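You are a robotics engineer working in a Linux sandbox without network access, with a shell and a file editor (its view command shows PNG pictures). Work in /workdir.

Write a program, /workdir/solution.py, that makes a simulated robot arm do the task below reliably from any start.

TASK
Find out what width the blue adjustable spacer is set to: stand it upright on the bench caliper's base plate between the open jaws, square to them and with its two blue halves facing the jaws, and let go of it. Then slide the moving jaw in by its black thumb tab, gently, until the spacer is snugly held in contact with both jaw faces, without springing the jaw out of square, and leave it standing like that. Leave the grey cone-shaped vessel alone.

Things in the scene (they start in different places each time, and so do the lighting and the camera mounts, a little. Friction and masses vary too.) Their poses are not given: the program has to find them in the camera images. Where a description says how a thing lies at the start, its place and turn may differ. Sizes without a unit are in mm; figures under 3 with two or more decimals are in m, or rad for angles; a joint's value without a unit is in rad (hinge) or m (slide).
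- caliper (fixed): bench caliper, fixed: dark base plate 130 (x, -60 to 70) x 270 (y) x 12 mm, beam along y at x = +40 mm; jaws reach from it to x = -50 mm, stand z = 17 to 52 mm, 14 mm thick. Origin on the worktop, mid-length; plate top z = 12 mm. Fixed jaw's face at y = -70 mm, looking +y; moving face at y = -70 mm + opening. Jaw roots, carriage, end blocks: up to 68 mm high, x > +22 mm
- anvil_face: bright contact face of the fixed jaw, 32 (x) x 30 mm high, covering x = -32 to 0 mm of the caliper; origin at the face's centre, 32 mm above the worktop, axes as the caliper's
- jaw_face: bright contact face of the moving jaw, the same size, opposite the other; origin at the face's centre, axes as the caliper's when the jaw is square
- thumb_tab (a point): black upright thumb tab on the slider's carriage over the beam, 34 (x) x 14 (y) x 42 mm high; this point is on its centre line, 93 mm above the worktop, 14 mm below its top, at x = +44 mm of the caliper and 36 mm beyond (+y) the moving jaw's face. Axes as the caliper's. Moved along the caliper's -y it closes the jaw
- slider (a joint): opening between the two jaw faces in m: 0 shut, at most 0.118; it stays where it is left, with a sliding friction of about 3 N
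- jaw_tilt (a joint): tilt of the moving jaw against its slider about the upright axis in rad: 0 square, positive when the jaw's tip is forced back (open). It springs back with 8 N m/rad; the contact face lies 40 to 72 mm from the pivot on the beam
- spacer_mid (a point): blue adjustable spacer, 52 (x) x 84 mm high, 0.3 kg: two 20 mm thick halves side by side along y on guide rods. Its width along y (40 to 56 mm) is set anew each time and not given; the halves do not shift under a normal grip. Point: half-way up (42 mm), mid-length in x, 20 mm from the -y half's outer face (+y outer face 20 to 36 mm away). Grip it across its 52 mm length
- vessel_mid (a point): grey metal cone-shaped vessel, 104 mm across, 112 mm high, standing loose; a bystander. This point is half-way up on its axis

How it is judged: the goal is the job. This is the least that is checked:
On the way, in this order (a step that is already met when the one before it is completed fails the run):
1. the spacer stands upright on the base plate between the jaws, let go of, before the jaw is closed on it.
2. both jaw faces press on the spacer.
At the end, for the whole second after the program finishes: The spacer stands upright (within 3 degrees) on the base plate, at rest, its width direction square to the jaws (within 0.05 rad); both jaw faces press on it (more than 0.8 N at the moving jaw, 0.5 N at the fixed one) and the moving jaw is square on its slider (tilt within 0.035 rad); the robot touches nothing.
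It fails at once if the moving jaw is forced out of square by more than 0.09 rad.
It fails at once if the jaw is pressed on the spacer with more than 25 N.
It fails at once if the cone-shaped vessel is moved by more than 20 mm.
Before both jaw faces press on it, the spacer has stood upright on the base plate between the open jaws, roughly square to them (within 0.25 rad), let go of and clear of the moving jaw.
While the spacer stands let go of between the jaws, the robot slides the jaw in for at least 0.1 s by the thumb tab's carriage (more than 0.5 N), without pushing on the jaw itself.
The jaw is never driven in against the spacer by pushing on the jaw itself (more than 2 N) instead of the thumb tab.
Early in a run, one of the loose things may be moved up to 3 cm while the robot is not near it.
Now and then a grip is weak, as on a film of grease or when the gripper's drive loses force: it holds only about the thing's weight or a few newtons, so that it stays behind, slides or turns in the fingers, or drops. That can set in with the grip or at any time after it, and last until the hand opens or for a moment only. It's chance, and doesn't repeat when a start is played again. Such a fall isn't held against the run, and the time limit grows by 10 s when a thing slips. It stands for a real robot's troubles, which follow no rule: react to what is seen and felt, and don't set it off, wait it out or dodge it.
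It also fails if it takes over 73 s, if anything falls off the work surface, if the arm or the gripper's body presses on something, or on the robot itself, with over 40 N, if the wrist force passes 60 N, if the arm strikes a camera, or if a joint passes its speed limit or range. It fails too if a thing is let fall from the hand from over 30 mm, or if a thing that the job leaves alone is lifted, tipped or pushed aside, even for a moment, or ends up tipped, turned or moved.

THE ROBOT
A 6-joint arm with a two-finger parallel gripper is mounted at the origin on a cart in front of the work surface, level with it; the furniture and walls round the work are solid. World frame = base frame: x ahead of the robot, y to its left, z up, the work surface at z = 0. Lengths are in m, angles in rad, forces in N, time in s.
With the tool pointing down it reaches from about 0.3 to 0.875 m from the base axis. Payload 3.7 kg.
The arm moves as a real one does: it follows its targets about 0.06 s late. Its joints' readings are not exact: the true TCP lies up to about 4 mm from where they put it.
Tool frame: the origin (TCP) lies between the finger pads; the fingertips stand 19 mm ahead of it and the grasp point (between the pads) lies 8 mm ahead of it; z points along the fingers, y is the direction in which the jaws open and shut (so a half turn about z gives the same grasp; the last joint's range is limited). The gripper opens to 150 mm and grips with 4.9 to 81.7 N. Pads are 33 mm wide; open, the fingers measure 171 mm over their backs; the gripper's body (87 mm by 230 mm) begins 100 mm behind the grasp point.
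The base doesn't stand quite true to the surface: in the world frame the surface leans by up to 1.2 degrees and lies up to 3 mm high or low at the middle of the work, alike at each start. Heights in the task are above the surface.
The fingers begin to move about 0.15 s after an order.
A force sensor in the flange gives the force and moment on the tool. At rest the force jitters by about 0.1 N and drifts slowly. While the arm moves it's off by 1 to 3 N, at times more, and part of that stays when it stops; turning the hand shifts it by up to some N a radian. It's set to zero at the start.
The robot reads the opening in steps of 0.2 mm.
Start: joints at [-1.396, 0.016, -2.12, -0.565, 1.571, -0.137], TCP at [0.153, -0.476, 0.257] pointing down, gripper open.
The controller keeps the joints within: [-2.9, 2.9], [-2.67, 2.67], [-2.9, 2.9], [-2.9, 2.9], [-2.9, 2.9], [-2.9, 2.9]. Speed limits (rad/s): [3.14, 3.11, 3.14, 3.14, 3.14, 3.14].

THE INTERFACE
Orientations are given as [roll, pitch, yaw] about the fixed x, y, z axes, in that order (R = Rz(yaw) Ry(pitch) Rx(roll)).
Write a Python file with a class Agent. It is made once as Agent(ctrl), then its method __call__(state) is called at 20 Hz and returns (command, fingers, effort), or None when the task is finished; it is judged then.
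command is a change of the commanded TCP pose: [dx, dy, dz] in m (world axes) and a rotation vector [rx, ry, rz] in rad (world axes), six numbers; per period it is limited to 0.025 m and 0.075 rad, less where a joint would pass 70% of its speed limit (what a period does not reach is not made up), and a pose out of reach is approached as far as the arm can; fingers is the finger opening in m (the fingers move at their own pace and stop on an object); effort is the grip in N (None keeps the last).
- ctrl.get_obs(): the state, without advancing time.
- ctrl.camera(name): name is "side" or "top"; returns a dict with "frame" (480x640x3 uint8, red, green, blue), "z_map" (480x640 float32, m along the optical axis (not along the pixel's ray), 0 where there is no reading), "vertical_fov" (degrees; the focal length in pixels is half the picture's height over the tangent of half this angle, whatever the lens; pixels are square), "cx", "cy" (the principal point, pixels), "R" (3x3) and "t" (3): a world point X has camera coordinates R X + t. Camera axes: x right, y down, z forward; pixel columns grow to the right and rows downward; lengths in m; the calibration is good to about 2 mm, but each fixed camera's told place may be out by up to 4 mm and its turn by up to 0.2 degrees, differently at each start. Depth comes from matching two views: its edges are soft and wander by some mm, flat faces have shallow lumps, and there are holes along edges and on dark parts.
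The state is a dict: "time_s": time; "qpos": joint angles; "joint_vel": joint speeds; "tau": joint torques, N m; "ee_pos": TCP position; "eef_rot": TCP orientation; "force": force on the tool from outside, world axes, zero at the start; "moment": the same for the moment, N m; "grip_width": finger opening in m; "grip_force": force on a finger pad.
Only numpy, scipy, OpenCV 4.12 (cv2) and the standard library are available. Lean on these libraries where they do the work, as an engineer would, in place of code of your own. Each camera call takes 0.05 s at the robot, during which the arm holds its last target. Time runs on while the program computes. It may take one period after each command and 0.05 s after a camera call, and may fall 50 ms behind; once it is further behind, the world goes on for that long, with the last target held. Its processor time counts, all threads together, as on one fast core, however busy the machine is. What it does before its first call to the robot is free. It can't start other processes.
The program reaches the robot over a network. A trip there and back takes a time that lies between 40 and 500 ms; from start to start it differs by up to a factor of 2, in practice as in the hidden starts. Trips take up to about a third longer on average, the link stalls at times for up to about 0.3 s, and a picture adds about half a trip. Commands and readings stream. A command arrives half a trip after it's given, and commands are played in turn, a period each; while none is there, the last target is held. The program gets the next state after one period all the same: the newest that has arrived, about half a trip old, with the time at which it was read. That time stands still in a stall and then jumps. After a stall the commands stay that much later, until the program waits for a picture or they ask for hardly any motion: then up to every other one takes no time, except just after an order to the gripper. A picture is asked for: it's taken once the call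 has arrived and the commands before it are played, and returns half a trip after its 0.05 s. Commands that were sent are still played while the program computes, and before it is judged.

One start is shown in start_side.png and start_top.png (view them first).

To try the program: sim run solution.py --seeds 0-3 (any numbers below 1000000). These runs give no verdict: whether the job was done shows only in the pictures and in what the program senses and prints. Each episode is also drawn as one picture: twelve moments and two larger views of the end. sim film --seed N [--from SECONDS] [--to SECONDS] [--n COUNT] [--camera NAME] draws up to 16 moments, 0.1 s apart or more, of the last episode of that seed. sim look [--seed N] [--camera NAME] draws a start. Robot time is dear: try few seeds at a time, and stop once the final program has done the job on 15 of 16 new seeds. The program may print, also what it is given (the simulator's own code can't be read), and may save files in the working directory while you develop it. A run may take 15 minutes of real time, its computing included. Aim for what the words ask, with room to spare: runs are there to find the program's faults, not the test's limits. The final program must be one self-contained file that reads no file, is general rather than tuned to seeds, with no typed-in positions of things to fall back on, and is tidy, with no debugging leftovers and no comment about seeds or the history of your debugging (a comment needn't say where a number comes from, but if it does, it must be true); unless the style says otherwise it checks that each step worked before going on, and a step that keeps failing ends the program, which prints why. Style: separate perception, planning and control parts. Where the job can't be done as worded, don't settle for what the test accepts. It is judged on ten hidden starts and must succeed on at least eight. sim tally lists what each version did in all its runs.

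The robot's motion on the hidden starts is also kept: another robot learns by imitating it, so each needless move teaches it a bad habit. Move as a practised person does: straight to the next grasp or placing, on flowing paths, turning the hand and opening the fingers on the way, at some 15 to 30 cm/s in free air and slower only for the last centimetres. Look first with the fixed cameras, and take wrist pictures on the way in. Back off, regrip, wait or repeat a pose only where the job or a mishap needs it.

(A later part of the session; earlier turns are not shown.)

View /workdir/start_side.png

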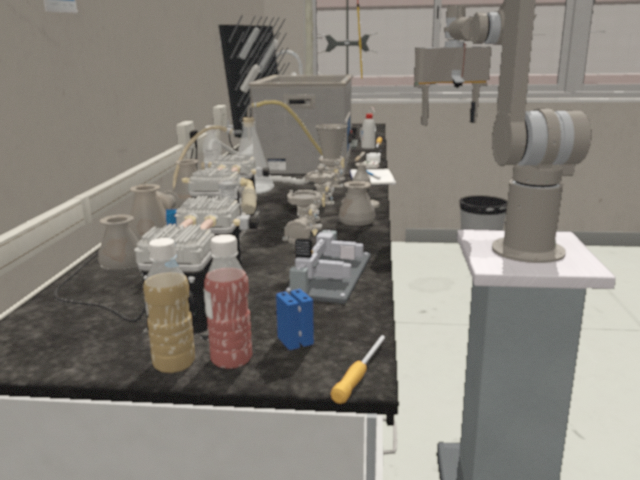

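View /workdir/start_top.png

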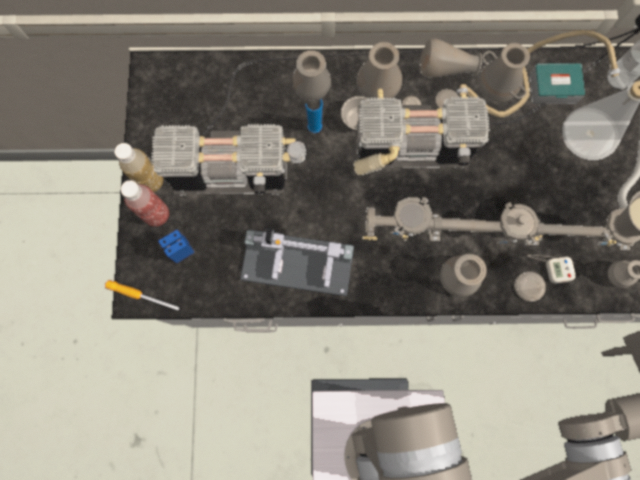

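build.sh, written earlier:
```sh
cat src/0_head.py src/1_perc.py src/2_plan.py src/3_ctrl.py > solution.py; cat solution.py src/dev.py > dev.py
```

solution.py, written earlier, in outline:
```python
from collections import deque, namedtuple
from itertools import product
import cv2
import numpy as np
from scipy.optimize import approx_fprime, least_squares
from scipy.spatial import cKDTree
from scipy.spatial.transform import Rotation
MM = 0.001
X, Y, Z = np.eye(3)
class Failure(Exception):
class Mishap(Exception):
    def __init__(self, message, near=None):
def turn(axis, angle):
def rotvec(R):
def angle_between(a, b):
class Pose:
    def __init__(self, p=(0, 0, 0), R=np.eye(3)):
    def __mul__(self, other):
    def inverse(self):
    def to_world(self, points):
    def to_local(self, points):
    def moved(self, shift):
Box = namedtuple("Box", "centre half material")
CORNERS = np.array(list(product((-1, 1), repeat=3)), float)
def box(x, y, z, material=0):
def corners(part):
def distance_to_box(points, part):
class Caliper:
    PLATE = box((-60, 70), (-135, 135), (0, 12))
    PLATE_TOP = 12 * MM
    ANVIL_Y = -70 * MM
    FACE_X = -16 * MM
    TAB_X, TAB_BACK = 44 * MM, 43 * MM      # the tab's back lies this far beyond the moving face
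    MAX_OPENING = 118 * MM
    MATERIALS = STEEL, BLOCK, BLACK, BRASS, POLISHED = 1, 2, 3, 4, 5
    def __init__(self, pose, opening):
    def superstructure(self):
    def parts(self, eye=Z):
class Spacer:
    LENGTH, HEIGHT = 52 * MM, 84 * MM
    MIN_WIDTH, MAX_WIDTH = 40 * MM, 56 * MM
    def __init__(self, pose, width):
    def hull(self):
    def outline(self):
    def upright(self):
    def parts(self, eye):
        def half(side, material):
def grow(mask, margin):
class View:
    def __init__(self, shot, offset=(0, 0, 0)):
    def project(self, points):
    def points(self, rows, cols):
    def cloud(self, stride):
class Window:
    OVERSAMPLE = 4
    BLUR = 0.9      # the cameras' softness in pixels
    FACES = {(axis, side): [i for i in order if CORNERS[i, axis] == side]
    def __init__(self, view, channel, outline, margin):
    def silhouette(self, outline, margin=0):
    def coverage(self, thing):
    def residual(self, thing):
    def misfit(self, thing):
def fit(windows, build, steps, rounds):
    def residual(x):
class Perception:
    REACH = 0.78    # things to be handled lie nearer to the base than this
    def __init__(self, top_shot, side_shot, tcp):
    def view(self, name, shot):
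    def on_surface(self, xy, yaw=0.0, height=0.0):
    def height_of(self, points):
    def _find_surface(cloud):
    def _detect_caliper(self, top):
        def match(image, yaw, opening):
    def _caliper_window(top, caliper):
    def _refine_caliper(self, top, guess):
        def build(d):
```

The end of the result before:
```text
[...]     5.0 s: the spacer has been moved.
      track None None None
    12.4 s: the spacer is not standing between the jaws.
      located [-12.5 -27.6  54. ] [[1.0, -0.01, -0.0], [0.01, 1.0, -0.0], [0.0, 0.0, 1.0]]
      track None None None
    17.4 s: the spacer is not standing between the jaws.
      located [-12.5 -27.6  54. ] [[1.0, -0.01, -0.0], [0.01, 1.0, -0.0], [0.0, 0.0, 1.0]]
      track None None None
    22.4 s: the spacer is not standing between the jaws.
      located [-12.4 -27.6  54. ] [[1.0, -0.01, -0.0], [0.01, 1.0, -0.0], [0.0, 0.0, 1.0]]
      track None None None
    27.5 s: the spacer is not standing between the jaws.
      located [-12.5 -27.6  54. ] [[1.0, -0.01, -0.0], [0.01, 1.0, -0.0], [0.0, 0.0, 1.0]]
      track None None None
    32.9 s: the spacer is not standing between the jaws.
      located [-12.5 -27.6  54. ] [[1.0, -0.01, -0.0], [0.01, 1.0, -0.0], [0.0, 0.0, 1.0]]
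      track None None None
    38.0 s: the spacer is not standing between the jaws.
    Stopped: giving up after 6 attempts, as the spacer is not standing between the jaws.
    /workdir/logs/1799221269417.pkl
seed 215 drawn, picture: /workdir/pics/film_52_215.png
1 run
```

```bash
cd /workdir; cat > t18.py <<'E'
from solution import *
import pickle,glob
o=[]
for fn in sorted(glob.glob('logs/*.pkl'))[1:]:
  L=pickle.load(open(fn,'rb'));sh=L['shots'];R=L['rows']
  ks=[k for k,(n,i,s) in enumerate(sh) if n=='side' and 'go_to_tab' in R[i-1][0]]
  if not ks: continue
  S=Perception(sh[0][2],sh[1][2],R[0][1]['ee_pos']);P=Planner(S);e=Spacer(P._seats(S.spacer)[0],S.spacer.width);v=S.view('side',sh[ks[0]][2])
  w=S._spacer_window(v,e,6);m=w.coverage(e)[...,0]<.4;g=S.track_spacer(v,e)
  print(fn,'model',m.sum(),'used',(m&w.used).sum(),'blue',v.spacer_mask[w.rows,w.cols].sum(),'ov %.2f'%S._overlap(w,e),g and ((g.pose.p-e.pose.p)*1e3).round())
z=lambda a:cv2.resize(a,None,fx=8,fy=8,interpolation=0)
cv2.imwrite('a.png',cv2.resize(v.rgb[100:380,170:450,::-1],None,fx=3,fy=3));cv2.imwrite('b.png',np.hstack([z(w.image*2),z(w.used*100.+m*100),z(v.spacer_mask[w.rows,w.cols]*255.)]).clip(0,255).astype('u1'))
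E
python3 t18.py
```

View /workdir/a.png

View /workdir/b.png

```text
logs/1799218276232.pkl model 1036 used 728 blue 735 ov 1.00 [-2.  8. -0.]
logs/1799218276793.pkl model 842 used 549 blue 570 ov 1.00 [-2.  1.  0.]
logs/1799218281039.pkl model 1178 used 834 blue 909 ov 0.96 [ 3. -6.  0.]
logs/1799218451234.pkl model 1181 used 810 blue 947 ov 1.00 [-2.  2. -0.]
logs/1799218493230.pkl model 1025 used 639 blue 714 ov 0.99 [ 0.  2. -0.]
logs/1799219064523.pkl model 1273 used 930 blue 979 ov 0.97 [ 1.  9. -0.]
logs/1799219526408.pkl model 1401 used 993 blue 918 ov 0.98 [-2.  8. -0.]
logs/1799219620002.pkl model 956 used 674 blue 663 ov 0.96 [ 1.  8. -0.]
logs/1799219620052.pkl model 1324 used 910 blue 996 ov 0.96 [-2. -0.  0.]
logs/1799219950676.pkl model 956 used 674 blue 658 ov 0.95 [ 1.  9. -0.]
logs/1799220047896.pkl model 1280 used 814 blue 891 ov 0.98 [ 2.  3. -0.]
logs/1799220149517.pkl model 1108 used 673 blue 772 ov 1.00 [-2.  6. -0.]
logs/1799221022076.pkl model 1278 used 967 blue 1037 ov 0.99 [ 0. -1.  0.]
logs/1799221070863.pkl model 1250 used 852 blue 882 ov 0.96 [-2. -7.  0.]
logs/1799221269417.pkl model 916 used 642 blue 110 ov 0.31 None
```

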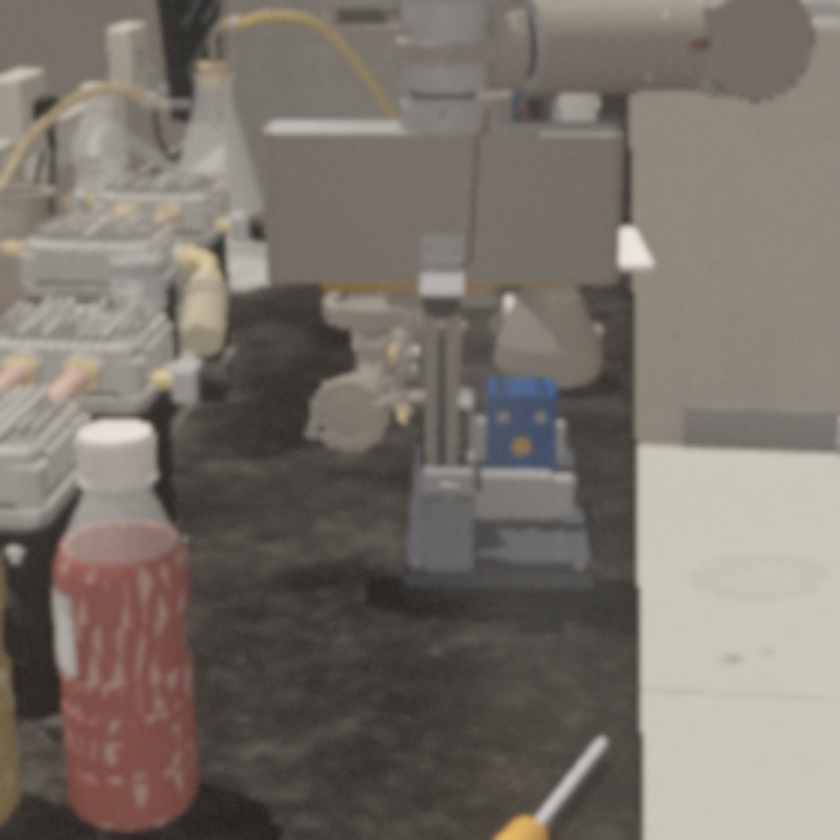

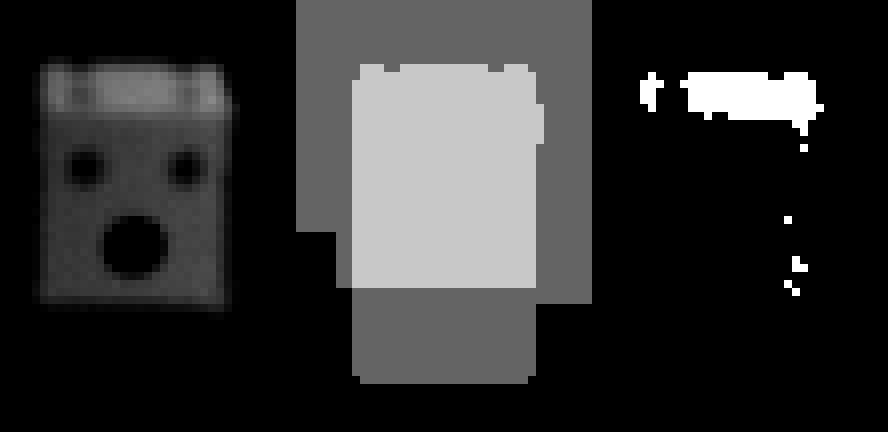

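```bash
cd /workdir && sh build.sh && cat src/0_head.py src/1_perc.py
```

```bash
cd /workdir && cat src/3_ctrl.py; cat t18.py; cat src/dev.py
```

```text
"""Stand the adjustable spacer in the bench caliper, close the jaw on it and read its width.

Perception  fits box models of the caliper and the spacer to the fixed cameras' pictures.
Planning    chooses hand poses and rounded paths that keep clear of the bench's clutter.
Control     streams those paths, watches force and grip, and sequences the job.
"""
from collections import deque, namedtuple
from itertools import product

import cv2
import numpy as np
from scipy.optimize import approx_fprime, least_squares
from scipy.spatial import cKDTree
from scipy.spatial.transform import Rotation

cv2.setNumThreads(1)

MM = 0.001
X, Y, Z = np.eye(3)


class Failure(Exception):
    """A step that cannot be completed; the message says why."""


class Mishap(Exception):
    """A step that went wrong but can be tried again; `near` is where the spacer should still stand."""

    def __init__(self, message, near=None):
        super().__init__(message)
        self.near = near


# ======================================================================================
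# Geometry and models of the things
# ======================================================================================

def turn(axis, angle):
    return cv2.Rodrigues(np.asarray(axis, float) * angle)[0]


def rotvec(R):
    return Rotation.from_matrix(R).as_rotvec()


def angle_between(a, b):
    """Angle between two unit vectors."""
    return np.arccos(np.clip(a @ b, -1.0, 1.0))


class Pose:
    """A rigid transform; `a * b` composes."""

    def __init__(self, p=(0, 0, 0), R=np.eye(3)):
        self.p, self.R = np.array(p, float), R

    def __mul__(self, other):
        return Pose(self.to_world(other.p), self.R @ other.R)

    def inverse(self):
        return Pose(-self.p @ self.R, self.R.T)

    def to_world(self, points):
        return np.asarray(points) @ self.R.T + self.p

    def to_local(self, points):
        return (np.asarray(points) - self.p) @ self.R

    def moved(self, shift):
        return Pose(self.p + shift, self.R)


Box = namedtuple("Box", "centre half material")
CORNERS = np.array(list(product((-1, 1), repeat=3)), float)


def box(x, y, z, material=0):
    """A box from its three ranges in mm."""
    low, high = np.sort([x, y, z], axis=1).T * MM
    return Box((low + high) / 2, (high - low) / 2, material)


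def corners(part):
    return part.centre + CORNERS * part.half


def distance_to_box(points, part):
    return np.linalg.norm(np.maximum(np.abs(points - part.centre) - part.half, 0), axis=-1)


class Caliper:
    """The caliper's pose and the opening between its jaw faces."""

    PLATE = box((-60, 70), (-135, 135), (0, 12))
    PLATE_TOP = 12 * MM
    ANVIL_Y = -70 * MM
    FACE_X = -16 * MM
    TAB_X, TAB_BACK = 44 * MM, 43 * MM      # the tab's back lies this far beyond the moving face
    MAX_OPENING = 118 * MM
    MATERIALS = STEEL, BLOCK, BLACK, BRASS, POLISHED = 1, 2, 3, 4, 5

    def __init__(self, pose, opening):
        self.pose, self.opening = pose, opening

    def superstructure(self):
        """Its boxes without the plate and the plate's two screws."""
        return self.parts()[3:]

    def parts(self, eye=Z):
        """Its boxes, plate first, in the order to paint them for an eye above its open side."""
        steel, block, black, brass, polished = self.MATERIALS
        face = (self.ANVIL_Y + self.opening) / MM
        parts = [self.PLATE]
        parts += [box((-54, -46), (y - 4, y + 4), (12, 14), polished) for y in (-122, 122)]
        parts += [box((22, 58), (114 * side, 132.5 * side), (12, 58), block) for side in (-1, 1)]
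        parts += [box((33, 47), (-114, 114), (22, 60), steel),
                  box((22, 58), (-102, -73), (17, 68), steel),
                  box((22, 58), (face + 4.5, face + 53.5), (17, 68), steel),
                  box((33, 45), (face + 8, face + 20), (68, 76), brass),
                  box((27, 61), (face + 29, face + 43), (68, 107), black)]
        for y, back in ((-70, -1), (face, 1)):
            pad = box((-32, 0), (y, y + 4 * back), (17, 47), polished)
            jaw = box((-34, 22), (y + 4 * back, y + 18 * back), (17, 52), steel)
            parts += [pad, jaw] if (eye[1] - jaw.centre[1]) * back > 0 else [jaw, pad]
            parts.append(box((-50, -34), (y + 5 * back, y + 17 * back), (17, 49), steel))
        return parts


class Spacer:
    """The spacer's pose (origin at its centre, z along its height) and its width."""

    LENGTH, HEIGHT = 52 * MM, 84 * MM
    MIN_WIDTH, MAX_WIDTH = 40 * MM, 56 * MM

    def __init__(self, pose, width):
        self.pose, self.width = pose, width

    @property
    def hull(self):
        return Box(np.zeros(3), np.array([self.LENGTH, self.width, self.HEIGHT]) / 2, 0)

    @property
    def outline(self):
        return self.pose.to_world(corners(self.hull))

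    @property
    def upright(self):
        return angle_between(self.pose.R[:, 2], Z) < 0.1

    def parts(self, eye):
        """Its boxes in the order to paint them for an eye at the given local point."""
        outer = self.width / 2 / MM
        near = 1 if eye[1] > 0 else -1

        def half(side, material):
            y = side * (outer - 10)
            holes = [box((x - 3, x + 3), (y - 3, y + 3), (42, 42), None) for x in (-15, 15)]
            return [box((-26, 26), (y - 10, y + 10), (-42, 42), material)] + (holes if eye[2] > 0 else [])

        rods = [box((x - 4, x + 4), (20 - outer, outer - 20), (z - 4, z + 4), None)
                for x in (-14, 14) for z in (-22, 22)]
        screw = box((-5, 5), (20 - outer, outer - 20), (-5, 5), None)
        return half(-near, 1) + rods + [screw] + half(near, 0)


# ======================================================================================
# Perception
# ======================================================================================

def grow(mask, margin):
    return cv2.dilate(mask.astype(np.uint8), np.ones((2 * margin + 1,) * 2, np.uint8)) > 0


class View:
    """One camera picture; `offset` corrects the camera's told place."""

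    def __init__(self, shot, offset=(0, 0, 0)):
        self.rgb, self.depth = shot["frame"], shot["z_map"]
        self.pose = Pose(-shot["t"] @ shot["R"] + offset, shot["R"].T)
        self.focal = self.depth.shape[0] / 2 / np.tan(np.radians(shot["vertical_fov"]) / 2)
        self.centre = np.array([shot["cx"], shot["cy"]])
        self.grey = cv2.cvtColor(self.rgb, cv2.COLOR_RGB2GRAY)
        self.blue = cv2.subtract(self.rgb[..., 2], self.rgb[..., 0])
        hue_fits = cv2.inRange(cv2.cvtColor(self.rgb, cv2.COLOR_RGB2HSV), (103, 90, 0), (120, 255, 255))
        self.spacer_mask = (hue_fits > 0) & (self.blue >= 22)

    def project(self, points):
        local = self.pose.to_local(points)
        return local[..., :2] / local[..., 2:] * self.focal + self.centre

    def points(self, rows, cols):
        """World points of the given pixels; those without depth land on the camera itself."""
        depth = self.depth[rows, cols]
        rays = np.stack([(cols - self.centre[0]) / self.focal,
                         (rows - self.centre[1]) / self.focal, np.ones(depth.shape)], axis=-1)
        return self.pose.to_world(rays * depth[..., None])

    def cloud(self, stride):
        rows, cols = np.nonzero(self.depth[::stride, ::stride])
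        return self.points(rows * stride, cols * stride)


class Window:
    """A patch of one picture channel, against which painted box models are compared."""

    OVERSAMPLE = 4
    BLUR = 0.9      # the cameras' softness in pixels
    FACES = {(axis, side): [i for i in order if CORNERS[i, axis] == side]
             for axis, order in enumerate(([0, 1, 3, 2, 4, 5, 7, 6], [0, 1, 5, 4, 2, 3, 7, 6],
                                           [0, 2, 6, 4, 1, 3, 7, 5])) for side in (-1, 1)}

    def __init__(self, view, channel, outline, margin):
        self.view = view
        pixels = view.project(outline)
        limit = np.array(channel.shape[::-1])
        self.low = np.clip(pixels.min(0) - margin, 0, limit - 8).astype(int)
        high = np.clip(pixels.max(0) + margin + 1, self.low + 8, limit).astype(int)
        self.rows, self.cols = np.mgrid[self.low[1]:high[1], self.low[0]:high[0]]
        self.image = channel[self.rows, self.cols].astype(np.float32)
        self.used = np.ones(self.image.shape, bool)
        fine = np.indices(np.array(self.image.shape) * self.OVERSAMPLE) // self.OVERSAMPLE
        self.pixel_of_sample = (fine[0] * self.image.shape[1] + fine[1]).ravel()

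    def silhouette(self, outline, margin=0):
        """The pixels within `margin` of the hull of some world points."""
        hull = cv2.convexHull(np.round((self.view.project(outline) - self.low) * 16).astype(np.int32))
        mask = cv2.fillConvexPoly(np.zeros(self.image.shape, np.uint8), hull, 1, shift=4)
        return grow(mask, margin)

    def coverage(self, thing):
        """Each pixel's share of background and of each material's x, y and z faces."""
        n = self.OVERSAMPLE
        eye = thing.pose.to_local(self.view.pose.p)
        parts = thing.parts(eye)
        # Painting fills a polygon's border too, so each box is shrunk by that much.
        border = 0.5 / n * np.linalg.norm(eye) / self.view.focal
        centres = np.array([part.centre for part in parts])
        halves = np.maximum(np.array([part.half for part in parts]) - border, 0)
        pixels = self.view.project(thing.pose.to_world(centres[:, None] + CORNERS * halves[:, None]))
        vertices = np.round(((pixels - self.low + 0.5) * n - 0.5) * 16).astype(np.int32)
        labels = np.zeros(np.array(self.image.shape) * n, np.uint8)
        for part, points, facing in zip(parts, vertices, np.where(eye > centres, 1, -1)):
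            for axis in range(3):
                label = 0 if part.material is None else 1 + 3 * part.material + axis
                cv2.fillConvexPoly(labels, points[self.FACES[axis, facing[axis]]], label, shift=4)
        count = 4 + 3 * max(part.material or 0 for part in parts)
        shares = np.bincount(self.pixel_of_sample * count + labels.ravel(),
                             minlength=self.image.size * count).astype(np.float32) / n ** 2
        return cv2.GaussianBlur(shares.reshape(*self.image.shape, count), (5, 5), self.BLUR)

    def residual(self, thing):
        """Picture minus model, with each face's brightness chosen to suit the lighting."""
        shares, seen = self.coverage(thing)[self.used], self.image[self.used]
        normal = (shares.T @ shares).astype(float) + 1e-2 * np.eye(shares.shape[1])
        return seen - shares @ np.linalg.solve(normal, shares.T @ seen).astype(np.float32)

    def misfit(self, thing):
        """The share of the patch's variance that the model leaves unexplained."""
        seen = self.image[self.used]
        return np.mean(self.residual(thing) ** 2) / (seen.var() + 1) if seen.size > 50 else 1.0


def fit(windows, build, steps, rounds):
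    """The thing `build(change)` that matches the windows best; `steps` scales each parameter."""
    def residual(x):
        thing = build(x * steps)
        return np.concatenate([window.residual(thing) for window in windows]).astype(float)

    result = least_squares(residual, np.zeros(len(steps)), lambda x: approx_fprime(x, residual, 1.0),
                           loss="soft_l1", f_scale=15, x_scale=4.0, max_nfev=rounds, ftol=2e-3)
    return build(result.x * steps)


class Perception:
    """Finds the surface, the caliper, the spacer and the clutter; later follows the spacer."""

    REACH = 0.78    # things to be handled lie nearer to the base than this

    def __init__(self, top_shot, side_shot, tcp):
        self.surface, height = self._find_surface(View(top_shot).cloud(4))
        self.caliper = None
        spacer = self._find_standing_spacer(View(top_shot, -height * Z))
        disagreement = self._side_camera_shift(View(side_shot), spacer)
        # Across the side camera's line of sight both cameras are equally good: meet half-way.
        across = side_shot["R"][0] * [1, 1, 0]
        correction = -0.5 * (disagreement @ across) * across
        self.offsets = {"top": correction - height * Z, "side": correction + disagreement}
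        self.spacer = Spacer(spacer.pose.moved(correction), spacer.width)
        top = self.view("top", top_shot)
        self.caliper = self._refine_caliper(top, self._detect_caliper(top))
        self.bench, self.clutter = self._split_cloud(top.cloud(2), tcp)

    def view(self, name, shot):
        return View(shot, self.offsets[name])

    def on_surface(self, xy, yaw=0.0, height=0.0):
        """The pose at world position `xy` that stands `height` above the surface."""
        normal = self.surface.R[:, 2]
        z = self.surface.p[2] - (np.asarray(xy) - self.surface.p[:2]) @ normal[:2] / normal[2]
        return Pose([*xy, z + height], self.surface.R @ turn(Z, yaw))

    def height_of(self, points):
        return self.surface.to_local(points)[..., 2]

    @staticmethod
    def _find_surface(cloud):
        """The surface's frame, put at z = 0 mid-work, and the height the camera gave it there."""
        reach = np.hypot(*cloud[:, :2].T)
        points = cloud[(cloud[:, 0] > 0.3) & (reach < Perception.REACH) & (np.abs(cloud[:, 2]) < 0.025)]
        if len(points) < 200:
            raise Failure("the work surface is not in view")
        middle = np.median(points[:, :2], axis=0)
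        design = np.c_[points[:, :2] - middle, np.ones(len(points))]
        inliers = np.ones(len(points), bool)
        for _ in range(6):
            plane = np.linalg.lstsq(design[inliers], points[inliers, 2], rcond=None)[0]
            error = points[:, 2] - design @ plane
            inliers = np.abs(error) < 2.2 * error[inliers].std()
        return Pose([*middle, 0], turn([plane[1], -plane[0], 0], 1.0)), plane[2]

    def _detect_caliper(self, top):
        """Match the caliper's plan view, at every turn, to a map of bright things of its height."""
        cell, size = 5 * MM, 64
        low = np.array([0.15, -0.75])
        shape = (150, 300)
        grid = np.stack(np.indices(shape), axis=-1) * cell + low
        level = self.on_surface(self.surface.p[:2], height=56 * MM)
        lifted = level.to_world(np.dstack([grid - level.p[:2], np.zeros(shape)]))
        pixels = top.project(lifted).astype(np.float32)
        grey = cv2.remap(top.grey, pixels, None, cv2.INTER_LINEAR)
        depth = cv2.remap(top.depth, pixels, None, cv2.INTER_NEAREST)
        above = top.pose.to_local(lifted)[..., 2] - depth
        scene = (grey * ((depth == 0) | (np.abs(above) < 40 * MM))).astype(np.float32)
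        scene = cv2.GaussianBlur(scene, (0, 0), 1.0)

        def match(image, yaw, opening):
            template = np.zeros((size, size), np.float32)
            for part in Caliper(Pose(), opening).superstructure():
                outline = (corners(part)[[0, 2, 6, 4]] @ turn(Z, yaw).T)[:, 1::-1] / cell + size / 2
                cv2.fillConvexPoly(template, np.round(outline * 16).astype(np.int32),
                                   float(part.material != Caliper.BLACK), shift=4)
            scores = cv2.matchTemplate(image, cv2.GaussianBlur(template, (0, 0), 0.8), cv2.TM_CCOEFF_NORMED)
            _, score, _, (col, row) = cv2.minMaxLoc(scores)
            return score, row, col, yaw, opening

        _, row, col, yaw, _ = max(match(scene, yaw, 0.1) for yaw in np.arange(-np.pi, np.pi, 0.13))
        row, col = max(row - 4, 0), max(col - 4, 0)
        patch = scene[row:row + size + 8, col:col + size + 8]
        options = product(yaw + np.array([-0.05, 0, 0.05, np.pi - 0.05, np.pi, np.pi + 0.05]),
                          np.arange(64 * MM, Caliper.MAX_OPENING + MM, 6 * MM))
        score, down, right, yaw, opening = max(match(patch, *option) for option in options)
        if score < 0.5:
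            raise Failure("the caliper was not found")
        xy = low + (np.array([row + down, col + right]) + size / 2) * cell
        return Caliper(self.on_surface(xy, yaw), opening)

    @staticmethod
    def _caliper_window(top, caliper):
        outline = caliper.pose.to_world(np.vstack([corners(part) for part in caliper.parts()]))
        window = Window(top, top.grey, outline, 4)
        window.used = window.silhouette(outline, 3) & ~grow(top.spacer_mask[window.rows, window.cols], 3)
        return window

    def _refine_caliper(self, top, guess):
        def build(d):
            return Caliper(guess.pose * Pose([d[0], d[1], 0], turn(Z, d[2])), guess.opening + d[3])

        window = self._caliper_window(top, guess)
        caliper = fit([window], build, np.array([MM, MM, 0.01, MM]), 8)
        if window.misfit(caliper) > 0.45:
            raise Failure("the caliper's picture does not match its model")
        return caliper

    def reread_opening(self, top):
        """Follow the slider, in case it has been knocked."""
        window = self._caliper_window(top, self.caliper)
        pose = self.caliper.pose
        guess = min((Caliper(pose, opening) for opening in np.arange(40, 119, 3) * MM), key=window.misfit)
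        self.caliper = fit([window], lambda d: Caliper(pose, guess.opening + d[0]), np.array([MM]), 6)

    def _blue_points(self, view):
        """World points on the largest patch of the spacer's blue within reach."""
        count, labels = cv2.connectedComponents(grow(view.spacer_mask, 4).astype(np.uint8))
        rows, cols = np.nonzero(view.spacer_mask & (view.depth > 0))
        points, patch = view.points(rows, cols), labels[rows, cols]
        near = (np.hypot(*points[:, :2].T) < self.REACH) & (np.abs(points[:, 2] - 0.07) < 0.1)
        sizes = np.bincount(patch[near], minlength=count)
        if sizes.max() < 60:
            raise Failure("the spacer is nowhere to be seen on the bench")
        return points[near & (patch == sizes.argmax())]

    def _spacer_window(self, view, spacer, margin):
        """The blue channel round the spacer, without the pixels where something is in front."""
        window = Window(view, view.blue, spacer.outline, margin)
        depth = view.depth[window.rows, window.cols]
        nearest = view.pose.to_local(spacer.outline)[:, 2].min()
        hidden = (depth > 0) & (depth < nearest - 10 * MM)
        hidden &= view.points(window.rows, window.cols)[..., 2] > 30 * MM
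        if self.caliper:
            eye, centre = self.caliper.pose.to_local([view.pose.p, spacer.pose.p])
            for part in self.caliper.superstructure():
                if np.linalg.norm(part.centre - eye) < np.linalg.norm(centre - eye):
                    hidden |= window.silhouette(self.caliper.pose.to_world(corners(part)))
        window.used = ~grow(hidden & ~view.spacer_mask[window.rows, window.cols], 2)
        return window

    @staticmethod
    def _overlap(window, spacer):
        """How well the model and the blue that is seen agree, from 0 to 1, whatever the shadows."""
        seen = window.view.spacer_mask[window.rows, window.cols] & window.used
        model = (window.coverage(spacer)[..., 0] < 0.4) & window.used
        agreeing = (seen & grow(model, 1)) | (model & grow(seen, 1))
        return agreeing.sum() / max((seen | model).sum(), 150)

    def _best_ray(self, view, spacer, reach):
        """The ray on which the spacer's centre must lie for its outline to cover the most blue."""
        window = self._spacer_window(view, spacer, reach + 2)
        votes = (2.0 * view.spacer_mask[window.rows, window.cols] - 1) * window.used
        scores = cv2.matchTemplate(np.pad(votes, reach).astype(np.float32),
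                                   1 - window.coverage(spacer)[..., 0], cv2.TM_CCORR)
        shifts = np.moveaxis(np.indices(scores.shape), 0, -1)[..., ::-1] - reach
        shift = shifts.reshape(-1, 2)[(scores - np.linalg.norm(shifts, axis=-1)).argmax()]
        return view.pose.R @ np.r_[(view.project(spacer.pose.p) + shift - view.centre) / view.focal, 1]

    def _find_standing_spacer(self, top):
        points = self._blue_points(top)
        blue = top.blue[tuple(np.round(top.project(points)).astype(int).T[::-1])]
        centre = points[blue >= np.median(blue), :2].mean(axis=0)
        guesses = [Spacer(self.on_surface(centre, yaw, Spacer.HEIGHT / 2), width)
                   for yaw in np.arange(0, np.pi, np.pi / 12) for width in (44 * MM, 52 * MM)]
        window = self._spacer_window(top, guesses[0], 9)
        guess = min(guesses, key=window.misfit)

        def refine(start):
            def build(d):
                return Spacer(start * Pose([d[0], d[1], 0], turn(Z, d[2])), guess.width + d[3])
            return fit([window], build, np.array([0.7 * MM, 0.7 * MM, 0.03, MM]), 10)

        spacer = min((refine(guess.pose * Pose(R=turn(Z, yaw))) for yaw in (0, np.pi / 2)), key=window.misfit)
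        if self._overlap(window, spacer) < 0.75:
            raise Failure("the spacer is not standing upright at the start")
        return Spacer(spacer.pose, np.clip(spacer.width, Spacer.MIN_WIDTH, Spacer.MAX_WIDTH))

    def _side_camera_shift(self, side, spacer):
        """The shift that makes the side camera see the spacer where the top camera does."""
        depth = side.pose.to_local(spacer.pose.p)[2]
        start = Pose(side.pose.p + depth * self._best_ray(side, spacer, 10), spacer.pose.R)

        def build(d):
            return Spacer(start.moved(side.pose.R[:, :2] @ d), spacer.width)

        window = self._spacer_window(side, build(np.zeros(2)), 5)
        seen = fit([window], build, np.array([MM, MM]), 8)
        return spacer.pose.p - seen.pose.p if self._overlap(window, seen) > 0.75 else np.zeros(3)

    def _split_cloud(self, cloud, tcp):
        """Points of bare bench, and of everything else but the caliper, the spacer and the robot."""
        cloud = cloud[(cloud[:, 0] > 0.25) & (np.hypot(*cloud[:, :2].T) < 1.05)]
        height = self.height_of(cloud)
        plan = self.caliper.pose.to_local(cloud) * [1, 1, 0]
        known = (distance_to_box(plan, Caliper.PLATE) < 6 * MM) & (height < 0.115)
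        known |= distance_to_box(self.spacer.pose.to_local(cloud), self.spacer.hull) < 16 * MM
        known |= (np.hypot(*(cloud - tcp)[:, :2].T) < 0.17) & (cloud[:, 2] > tcp[2] - 0.1)
        raised = cloud[(height > 14 * MM) & (height < 0.3) & ~known]
        raised = raised[np.argsort(-raised[:, 2])]
        cells = np.floor(raised[:, :2] / (8 * MM)).astype(int) @ [1000, 1]
        return cloud[np.abs(height) < 10 * MM], raised[np.unique(cells, return_index=True)[1]]

    def track_spacer(self, view, expected):
        """The spacer standing within a few cm of `expected` on the same level, or None."""
        eye, ray = view.pose.p, self._best_ray(view, expected, 24)
        normal = self.surface.R[:, 2]
        start = Pose(eye + ray * ((expected.pose.p - eye) @ normal) / (ray @ normal), expected.pose.R)

        def build(d):
            return Spacer(start.moved(self.surface.R[:, :2] @ d[:2]) * Pose(R=turn(Z, d[2:].sum())), expected.width)

        window = self._spacer_window(view, build(np.zeros(2)), 6)
        found = fit([window], build, np.array([MM, 2 * MM]), 6)
        # A turn shows poorly from the side, so it is believed only if it explains much.
        turned = fit([window], build, np.array([MM, 2 * MM, 0.05]), 6)
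        if window.misfit(turned) < 0.6 * window.misfit(found):
            found = turned
        close = np.linalg.norm(found.pose.p - expected.pose.p) < 55 * MM
        return found if close and self._overlap(window, found) > 0.85 else None

    def locate_spacer(self, top, side):
        """The spacer in whatever pose it has come to rest: standing, lying or leaning."""
        width = self.spacer.width
        points = self._blue_points(top)
        crest = points[points[:, 2] > np.median(points[:, 2])]
        xy, level = crest[:, :2].mean(axis=0), np.median(self.height_of(crest))
        guesses = [Spacer(self.on_surface(xy, yaw, max(level - half, half)) * Pose(R=rest), width)
                   for rest, half in ((np.eye(3), Spacer.HEIGHT / 2), (turn(X, np.pi / 2), width / 2),
                                      (turn(Y, np.pi / 2), Spacer.LENGTH / 2))
                   for yaw in np.arange(0, np.pi, np.pi / 10)]
        bounds = Spacer(self.on_surface(xy, 0, level / 2 + 10 * MM), Spacer.HEIGHT)
        windows = [self._spacer_window(view, bounds, 18) for view in (top, side)]

        def misfit(spacer):
            return sum(window.misfit(spacer) for window in windows)

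        def refine(start, rounds):
            def build(d):
                return Spacer(Pose(start.pose.p + d[:3], start.pose.R @ turn(d[3:], 1.0)), width)
            return fit(windows, build, np.array([MM, MM, 2 * MM, 0.05, 0.05, 0.05]), rounds)

        def turned(spacer, R):
            return Spacer(spacer.pose * Pose(R=R), width)

        def aligned(spacer):
            """Windows in which both cameras agree on the spacer's place, so that details can tell."""
            side.pose = side.pose.moved(self._side_camera_shift(side, spacer))
            return [self._spacer_window(view, spacer, 6) for view in (top, side)]

        best = min((refine(guess, 10) for guess in sorted(guesses, key=misfit)[:5]), key=misfit)
        best = self._settled(best, top)
        windows = aligned(best)
        best = self._settled(min((refine(turned(best, turn(Z, yaw)), 7) for yaw in (0, np.pi / 2)), key=misfit), top)
        windows = aligned(best)
        if self._overlap(windows[0], best) < 0.75:
            raise Failure("the spacer's pose cannot be made out")
        # Only the four holes tell its top from its bottom.
        return min(best, turned(best, turn(X, np.pi)), key=misfit)

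    def _settled(self, spacer, top):
        """Refit the spacer as lying flat on the bench or the plate, if it nearly does."""
        ups = spacer.pose.R.T @ self.surface.R[:, 2]
        axis = np.abs(ups).argmax()
        base = self.height_of(spacer.pose.p) - spacer.hull.half[axis]
        on_plate = distance_to_box(self.caliper.pose.to_local(spacer.pose.p) * [1, 1, 0], Caliper.PLATE) == 0
        support = Caliper.PLATE_TOP if on_plate else 0.0
        if abs(ups[axis]) < np.cos(0.12) or abs(base - support) > 8 * MM:
            return spacer
        level = turn(np.cross(np.sign(ups[axis]) * spacer.pose.R[:, axis], self.surface.R[:, 2]), 1.0)
        flat = Pose(spacer.pose.p + (support - base) * Z, level @ spacer.pose.R)

        def build(d):
            return Spacer(Pose(flat.p + [d[0], d[1], 0], turn(self.surface.R[:, 2], d[2]) @ flat.R), spacer.width)

        return fit([self._spacer_window(top, spacer, 7)], build, np.array([MM, MM, 0.03]), 8)
```

```text
# ======================================================================================
# Control
# ======================================================================================

class Arm:
    """Motion and grip primitives: generators that yield one command per period."""

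    BUMP_FORCE = 14.0

    def __init__(self, state):
        self.forces = deque(maxlen=8)
        self.last_pressed = 0.0
        self.update(state)
        self.target = self.pose
        self.velocity = np.zeros(3)
        self.fingers, self.effort = state["grip_width"], None

    def update(self, state):
        self.time = state["time_s"]
        self.pose = Pose(state["ee_pos"], Rotation.from_euler("xyz", state["eef_rot"]).as_matrix())
        self.force = np.asarray(state["force"])
        self.forces.append(self.force)
        self.opening, self.pad_force = state["grip_width"], state["grip_force"]
        if self.pad_force > 0.2:
            self.last_pressed = self.time

    def step(self, pose=None):
        pose = pose or self.target
        command = np.r_[pose.p - self.target.p, rotvec(pose.R @ self.target.R.T)]
        self.target, self.velocity = pose, command[:3] / PERIOD
        yield command, self.fingers, self.effort

    def wait(self, condition, seconds):
        for _ in range(round(seconds / PERIOD)):
            if condition():
                return True
            yield from self.step()
        return condition()

    def brake(self):
        while np.linalg.norm(self.velocity) > 0.03:
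            yield from self.step(self.target.moved(0.55 * self.velocity * PERIOD))

    def lead(self, direction):
        """How far the commands are ahead of the last reading."""
        return (self.target.p - self.pose.p) @ direction

    def bumped(self):
        """A jump in the wrist force; its slow drift while the arm moves does not count."""
        return np.linalg.norm(self.force - self.forces[0]) > self.BUMP_FORCE

    def follow(self, poses, each_step=None):
        """Stream a path with the empty hand; on a bump, back out the way it came."""
        self.forces = deque([self.force], maxlen=8)
        for i, pose in enumerate(poses):
            if self.bumped():
                for earlier in poses[max(i - 10, 0):i][::-1]:
                    yield from self.step(earlier)
                raise Mishap("the hand bumped into something")
            if each_step:
                each_step(pose)
            yield from self.step(pose)

    def touch_down(self, lowest, give_up=lambda: False):
        """Sink slowly until the wrist feels support or the TCP is down to `lowest`, then ease off."""
        free = np.median([force[2] for force in self.forces][:5])
        while self.force[2] - free < 4.0 and self.pose.p[2] > lowest and not give_up():
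            yield from self.step(self.target.moved(-Z * 0.011 * PERIOD * (self.lead(-Z) < 3 * MM)))
        yield from self.step(self.target.moved(Z * np.clip(self.lead(-Z) - MM, 0, 12 * MM)))

    def grip(self, span, effort):
        """Close on a thing `span` wide; True if the pads then press firmly."""
        self.fingers, self.effort = span - 20 * MM, effort
        yield from self.step()
        yield from self.wait(lambda: self.pad_force > 0.75 * effort or self.opening < span + 2 * MM, 1.5)
        return (yield from self.wait(lambda: self.pad_force > 0.75 * effort, 0.4))

    def holds(self, span):
        return self.opening > span - 4 * MM and (self.pad_force > 0.2 or self.time - self.last_pressed < 0.18)

    def release(self, opening):
        self.fingers = opening
        if not (yield from self.wait(lambda: self.pad_force < 0.2 and self.opening > opening - 11 * MM, 2.0)):
            raise Failure("the fingers do not open")


class JawPush:
    """Slides the jaw in by its tab: briskly while it runs free, then creeping until it seats."""

    SPEED, FEEL, CREEP = 0.045, 0.03, 0.004     # sliding the jaw, feeling for the tab, seating
    CREEP_ZONE = 4 * MM
    MAX_LEAD = 2 * MM           # while creeping, so that a late reading cannot hide a rising force
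    SEAT_RISE = 3.0             # over the force that slides jaw and spacer
    MIN_FORCE, MAX_FORCE = 6.5, 11.0
    STIFFNESS = 3.8 / MM        # of jaw and hand together, as measured

    def __init__(self, arm, direction, gap, stroke):
        """The tab is expected `gap` ahead along `direction`, and the seat `stroke` beyond that."""
        self.arm, self.direction, self.gap, self.stroke = arm, direction, gap, stroke
        self.origin = arm.target.p
        self.readings = []      # (time, travel, wrist force against the push, pad force)
        self.travel = self.force = self.touch = self.sliding = None

    def _sense(self):
        """Take a reading; update the travels either side of the first touch and the sliding force."""
        arm = self.arm
        if self.readings and arm.time == self.readings[-1][0]:
            return
        travel = (arm.pose.p - self.origin) @ self.direction
        self.readings.append((arm.time, travel, -arm.force @ self.direction, arm.pad_force))
        _, self.travel, force, pads = np.array(self.readings).T
        self.force = force - np.median(force[(self.travel < 4 * MM) | (self.travel == self.travel[0])])
        loaded = self.force > 2.0
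        touching = np.flatnonzero((pads > 0.5) | (loaded & np.r_[loaded[1:], False]))
        self.touch = self.travel[[max(touching[0] - 1, 0), touching[0]]] if touching.size else None
        behind = np.abs(self.travel[-1] - self.travel - 3.5 * MM) < 2 * MM
        self.sliding = np.median(self.force[behind]) if behind.any() else 0.0

    def _advance(self, deadline):
        """Move in until the force rises as it does at the seat."""
        arm, speed = self.arm, 0.0
        while True:
            self._sense()
            force = self.force[-2:].mean()
            touched = self.touch is not None
            seat = self.stroke + (min(self.touch[0], self.gap + 8 * MM) if touched else self.gap - 6 * MM)
            firm = force > max(self.sliding + self.SEAT_RISE, self.MIN_FORCE)
            if force > self.MAX_FORCE or (firm and self.travel[-1] > seat - 2 * self.CREEP_ZONE):
                return
            if self.travel[-1] > seat + 20 * MM or arm.time > deadline:
                raise Failure("the jaw met no resistance where the spacer should be")
            to_creep = max(seat - self.CREEP_ZONE - (arm.target.p - self.origin) @ self.direction, 0)
            speed = min(speed + 0.015, self.SPEED if touched else self.FEEL, self.CREEP + 3.5 * to_creep)
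            if arm.lead(self.direction) > self.MAX_LEAD + to_creep + 0.25 * speed * (to_creep > 0):
                speed = 0.0
            yield from arm.step(arm.target.moved(self.direction * speed * PERIOD))

    def run(self):
        """Push until the jaw stays pressed on the spacer; returns the least and most the slider moved."""
        deadline = self.arm.time + 15
        for _ in range(3):
            yield from self._advance(deadline)
            for _ in range(4):
                yield from self.arm.step()
                self._sense()
            rise = self.force[-2:].mean() - self.sliding
            if self.touch is not None and rise > self.SEAT_RISE:
                return self.travel[-1] - rise / self.STIFFNESS - self.touch[::-1]
        raise Failure("the jaw does not stay pressed on the spacer")


class Agent:
    """Sequences the job and recovers from mishaps."""

    ATTEMPTS = 6
    LAST_TRY = 60.0     # no new attempt is begun after this time

    def __init__(self, ctrl):
        self.ctrl = ctrl
        self.arm = self.scene = self.planner = None
        self.job = None

    def __call__(self, state):
        if self.job is None:
            self.arm = Arm(state)
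            self.job = self.run()
        self.arm.update(state)
        try:
            return next(self.job, None)
        except Failure as failure:
            print(f"Stopped: {failure}.")
            return None

    def look(self, name):
        view = self.scene.view(name, self.ctrl.camera(name))
        self.arm.update(self.ctrl.get_obs())
        return view

    def run(self):
        self.scene = Perception(self.ctrl.camera("top"), self.ctrl.camera("side"), self.arm.pose.p)
        self.planner = Planner(self.scene)
        spacer, mishap = self.scene.spacer, None
        for attempt in range(self.ATTEMPTS):
            try:
                just_seen = mishap is not None
                if mishap:
                    spacer = yield from self.find_spacer(mishap.near)
                for _ in range(2):      # a cramped spacer is first set aside for a better grip
                    if not self.planner.is_seated(spacer):
                        spacer = yield from self.move_spacer(spacer, just_seen)
                        just_seen = False
                if not self.planner.is_seated(spacer):
                    raise Mishap("the spacer has not reached the caliper yet")
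                yield from self.go_to_tab(spacer)
                yield from self.close_jaw(spacer)
                return
            except Mishap as trouble:
                mishap = trouble
                print(f"{self.arm.time:.1f} s: {mishap}.")
                if self.arm.time > self.LAST_TRY:
                    break
        raise Failure(f"giving up after {attempt + 1} attempts, as {mishap}")

    def find_spacer(self, near):
        """Look for the spacer from where the hand is; if that won't do, clear the view first."""
        arm, scene, planner = self.arm, self.scene, self.planner
        if near is not None and near.upright:
            found = scene.track_spacer(self.look("side"), near)
            if found and np.linalg.norm(found.pose.p - near.pose.p) < 10 * MM:
                return Spacer(Pose(found.pose.p, near.pose.R), near.width)
        places = [arm.target.p] + ([near.pose.p] if near else [])
        aside = planner.out_of_sight(arm.target, min(places, key=lambda place: place[1]))
        yield from arm.follow(planner.reach(arm.target, aside, arm.fingers, None, 0.0).timed(0.3))
        top = self.look("top")
        spacer = scene.locate_spacer(top, self.look("side"))
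        scene.reread_opening(top)
        return spacer

    def move_spacer(self, spacer, just_seen):
        """Pick the spacer up and set it down; returns it as it should stand then."""
        arm, planner = self.arm, self.planner
        drag = planner.drag(arm.target, spacer)
        if drag:
            yield from self.drag_clear(spacer, *drag)
            raise Mishap("the fallen spacer has been slid clear of the beam and needs a new look")
        move = planner.transfer(arm.target, spacer)
        arm.fingers = move.opening
        if not just_seen:
            spacer, move = yield from self.approach_and_look(spacer, move)
        yield from self.descend(spacer, move)

        # A toppled spacer is held off its centre of mass, and its place in the hand is less sure.
        effort, doubt = (15.0, 4 * MM) if spacer.upright else (40.0, 12 * MM)
        closing = arm.grip(move.span, effort)
        yield next(closing)     # the path is planned while the fingers close
        path = planner.carry(move, spacer, doubt).timed(0.25, 25 * MM, 0.09)
        firm = yield from closing
        square = -3 * MM < arm.opening - move.span < 7 * MM
        if not (firm and square):
            yield from arm.release(move.opening)
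            if square:
                raise Mishap("the grip is weak", spacer)
            raise Mishap("the spacer is not square between the pads")

        yield from self.carry(path, spacer, move)
        yield from arm.touch_down(move.place.p[2] - doubt - 4 * MM, lambda: not arm.holds(move.span))
        yield from arm.release(move.span + planner.RELEASE_SLACK)
        if not spacer.upright:
            raise Mishap("the toppled spacer has been set down and needs a new look")
        return Spacer(move.target, spacer.width)

    def drag_clear(self, spacer, press, pull):
        """Slide a fallen spacer along the plate under the shut fingertips."""
        arm, planner = self.arm, self.planner
        arm.fingers = 0.0
        yield from arm.follow(planner.reach(arm.target, press.moved(12 * MM * Z), 0, spacer, 40 * MM).timed(0.25))
        yield from arm.touch_down(press.p[2] - 12 * MM)
        yield from arm.wait(lambda: False, 0.4)
        yield from arm.follow(planner.line(arm.target, arm.target.moved(pull)).timed(0.03))

    def approach_and_look(self, spacer, move):
        """Come to just above the spacer and see whether it has been moved meanwhile."""
        arm, scene, planner = self.arm, self.scene, self.planner
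        hover = backed_off(move.grasp, planner.HOVER)
        yield from arm.follow(planner.reach(arm.target, hover, arm.fingers, spacer, 30 * MM).timed(0.3))
        found = scene.track_spacer(self.look("side"), spacer)
        if found is None:
            raise Mishap("the spacer is not where it was seen")
        if np.linalg.norm(found.pose.p - spacer.pose.p) < 4 * MM:
            return spacer, move
        print(f"{arm.time:.1f} s: the spacer has been moved.")
        move = planner.transfer(arm.target, found)
        arm.fingers = move.opening
        return found, move

    def descend(self, spacer, move):
        """Bring the open fingers round the spacer, straight in if they are lined up already."""
        arm, planner = self.arm, self.planner
        offset = move.grasp.inverse() * arm.target
        if np.hypot(*offset.p[:2]) < 4 * MM and np.linalg.norm(rotvec(offset.R)) < 0.1:
            path = planner.line(arm.target, move.grasp)
        else:
            path = planner.reach(arm.target, move.grasp, arm.fingers, spacer, planner.HOVER)
        yield from arm.follow(path.timed(0.25, 40 * MM, 0.13))

    def carry(self, poses, spacer, move):
        """Stream the path, until its end or until a spacer that has slid down touches early."""
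        arm = self.arm
        for pose in poses:
            if not arm.holds(move.span):
                stayed = np.linalg.norm((arm.pose.p - move.grasp.p)[:2]) < 40 * MM
                arm.fingers = move.opening
                yield from arm.brake()
                raise Mishap("the spacer slipped out of the fingers", spacer if stayed else None)
            arriving = np.linalg.norm(arm.pose.p - move.place.p) < 28 * MM
            if arriving and arm.force[2] - arm.forces[0][2] > 7.0:
                return
            yield from arm.step(pose)

    def seen_in_caliper(self, expected):
        """Whether the side camera shows it standing there; that camera judges distance poorly."""
        seen = self.scene.track_spacer(self.look("side"), expected)
        if seen is None:
            return False
        x, y, _ = self.scene.caliper.pose.to_local([seen.pose.p, expected.pose.p]).T
        return abs(x[0] - Caliper.FACE_X) < 14 * MM and abs(y[0] - y[1]) < 24 * MM

    def go_to_tab(self, spacer):
        """Lift clear, shut the fingers on the way, come down behind the tab and check the spacer."""
        arm, planner = self.arm, self.planner
        above_spacer = spacer.outline[:, 2].max() + TIP_AHEAD + 5 * MM

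        def shut_when_clear(pose):
            if pose.p[2] > above_spacer:
                arm.fingers = 0.0

        path = planner.reach(arm.target, planner.push_start(arm.target), arm.fingers, spacer, 40 * MM)
        yield from arm.follow(path.timed(0.25, 15 * MM, 0.1), shut_when_clear)
        if not self.seen_in_caliper(spacer):
            raise Mishap("the spacer is not standing between the jaws")
        if not (yield from arm.wait(lambda: arm.opening < 3 * MM, 1.5)):
            raise Failure("the fingers do not shut")

    def close_jaw(self, spacer):
        """Seat the jaw on the spacer, let go of the tab, check the result and report the width."""
        arm, caliper = self.arm, self.scene.caliper
        push = JawPush(arm, -caliper.pose.R[:, 1], self.planner.TAB_GAP, caliper.opening - spacer.width)
        try:
            high, low = caliper.opening - (yield from push.run())
        except Failure:
            yield from arm.follow(self.planner.withdraw(arm.target).timed(0.15))
            raise
        yield from arm.follow(self.planner.withdraw(arm.target).timed(0.15))
        # The closed opening is known to lie between two readings; the camera's width picks the point.
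        reading = np.clip(spacer.width, low, high)
        if abs(reading - spacer.width) > 6 * MM:
            raise Failure(f"the jaw stopped at {reading / MM:.0f} mm, but the spacer "
                          f"looks {spacer.width / MM:.0f} mm wide")
        self.scene.caliper = Caliper(caliper.pose, spacer.width)
        centre = [Caliper.FACE_X, Caliper.ANVIL_Y + spacer.width / 2, Caliper.PLATE_TOP + Spacer.HEIGHT / 2]
        held = Spacer(caliper.pose * Pose(centre), spacer.width)
        if not self.seen_in_caliper(held):
            raise Failure("the jaw is closed, but the spacer is not seen standing in it")
        print(f"Done: the spacer is {reading / MM:.1f} mm wide (by the slider's travel {low / MM:.1f} to "
              f"{high / MM:.1f} mm, by the top camera {spacer.width / MM:.1f} mm).")
from solution import *
import pickle,glob
o=[]
for fn in sorted(glob.glob('logs/*.pkl'))[1:]:
  L=pickle.load(open(fn,'rb'));sh=L['shots'];R=L['rows']
  ks=[k for k,(n,i,s) in enumerate(sh) if n=='side' and 'go_to_tab' in R[i-1][0]]
  if not ks: continue
  S=Perception(sh[0][2],sh[1][2],R[0][1]['ee_pos']);P=Planner(S);e=Spacer(P._seats(S.spacer)[0],S.spacer.width);v=S.view('side',sh[ks[0]][2])
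  w=S._spacer_window(v,e,6);m=w.coverage(e)[...,0]<.4;g=S.track_spacer(v,e)
  print(fn,'model',m.sum(),'used',(m&w.used).sum(),'blue',v.spacer_mask[w.rows,w.cols].sum(),'ov %.2f'%S._overlap(w,e),g and ((g.pose.p-e.pose.p)*1e3).round())
z=lambda a:cv2.resize(a,None,fx=8,fy=8,interpolation=0)
cv2.imwrite('a.png',cv2.resize(v.rgb[100:380,170:450,::-1],None,fx=3,fy=3));cv2.imwrite('b.png',np.hstack([z(w.image*2),z(w.used*100.+m*100),z(v.spacer_mask[w.rows,w.cols]*255.)]).clip(0,255).astype('u1'))


import pickle, time
_Agent = Agent
_ov = Perception._overlap
_track = Perception.track_spacer
def _tr(s, views, e):
    f=_track(s,views,e)
    print('  track', f and ((f.pose.p-e.pose.p)/MM).round(1), f and rotvec(e.pose.R.T@f.pose.R)[2].round(2), f and _ov(s._spacer_window(views,f,6),f).round(2)); return f
Perception.track_spacer=_tr
_run=JawPush.run
def _r(s):
    r=yield from _run(s)
    print('  push touch %.1f stroke %.1f/%.1f sliding %.1f peak %.1f pad %.1f'%(s.touch[0]/MM,r[0]/MM,s.stroke/MM,s.sliding,s.force.max(),s.readings[-1][3])); return r
JawPush.run=_r
_loc=Perception.locate_spacer
def _l(s,a,b):
    f=_loc(s,a,b); l=s.caliper.pose.inverse()*f.pose; print('  located',(l.p/MM).round(1),l.R.round(2).tolist()); return f
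Perception.locate_spacer=_l
class _Ctrl:
    def __init__(s, c, log): s.c=c; s.log=log
    def get_obs(s): return s.c.get_obs()
    def camera(s, n):
        r=s.c.camera(n); s.log['shots'].append((n,len(s.log['rows']),r)); return r
class Agent(_Agent):
    def __init__(s, ctrl):
        s.t0=time.time()*1000; s.log={'shots':[],'rows':[]}; super().__init__(_Ctrl(ctrl,s.log))
    def run(s):
        yield from _Agent.run(s)
        if AFTER:
            yield from s.arm.follow(s.planner.reach(s.arm.target,s.planner.out_of_sight(s.arm.target,s.arm.target.p*[1,.3,1]),0,None,0).timed(.3))
            top=s.look('top'); f=_loc(s.scene,top,s.look('side')); s.scene.reread_opening(top); l=s.scene.caliper.pose.inverse()*f.pose
            print('  after: open %.1f'%(s.scene.caliper.opening/MM),(l.p/MM).round(1),'gap %.1f'%((l.p[1]-f.width/2)/MM+70),rotvec(l.R).round(3))
    def __call__(s, st):
        try:
            r=super().__call__(st)
        except Exception:
            import traceback; print(traceback.format_exc()); r=None
        g=s.job; names=[]
        while g is not None and hasattr(g,'gi_code'): names.append(g.gi_code.co_name); g=g.gi_yieldfrom
        tag='/'.join(names[2:-1])
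        if r is not None: r=SABOTAGE(s,tag,r)
        s.log['rows'].append((tag,st,s.arm.target.p.copy(),s.arm.fingers))
        if r is None or np.linalg.norm(st['force'])>35:
            n='/workdir/logs/%d.pkl'%s.t0; print(n); pickle.dump(s.log,open(n,'wb'))
        return r
AFTER=False
SABOTAGE=lambda s,tag,r:r
```

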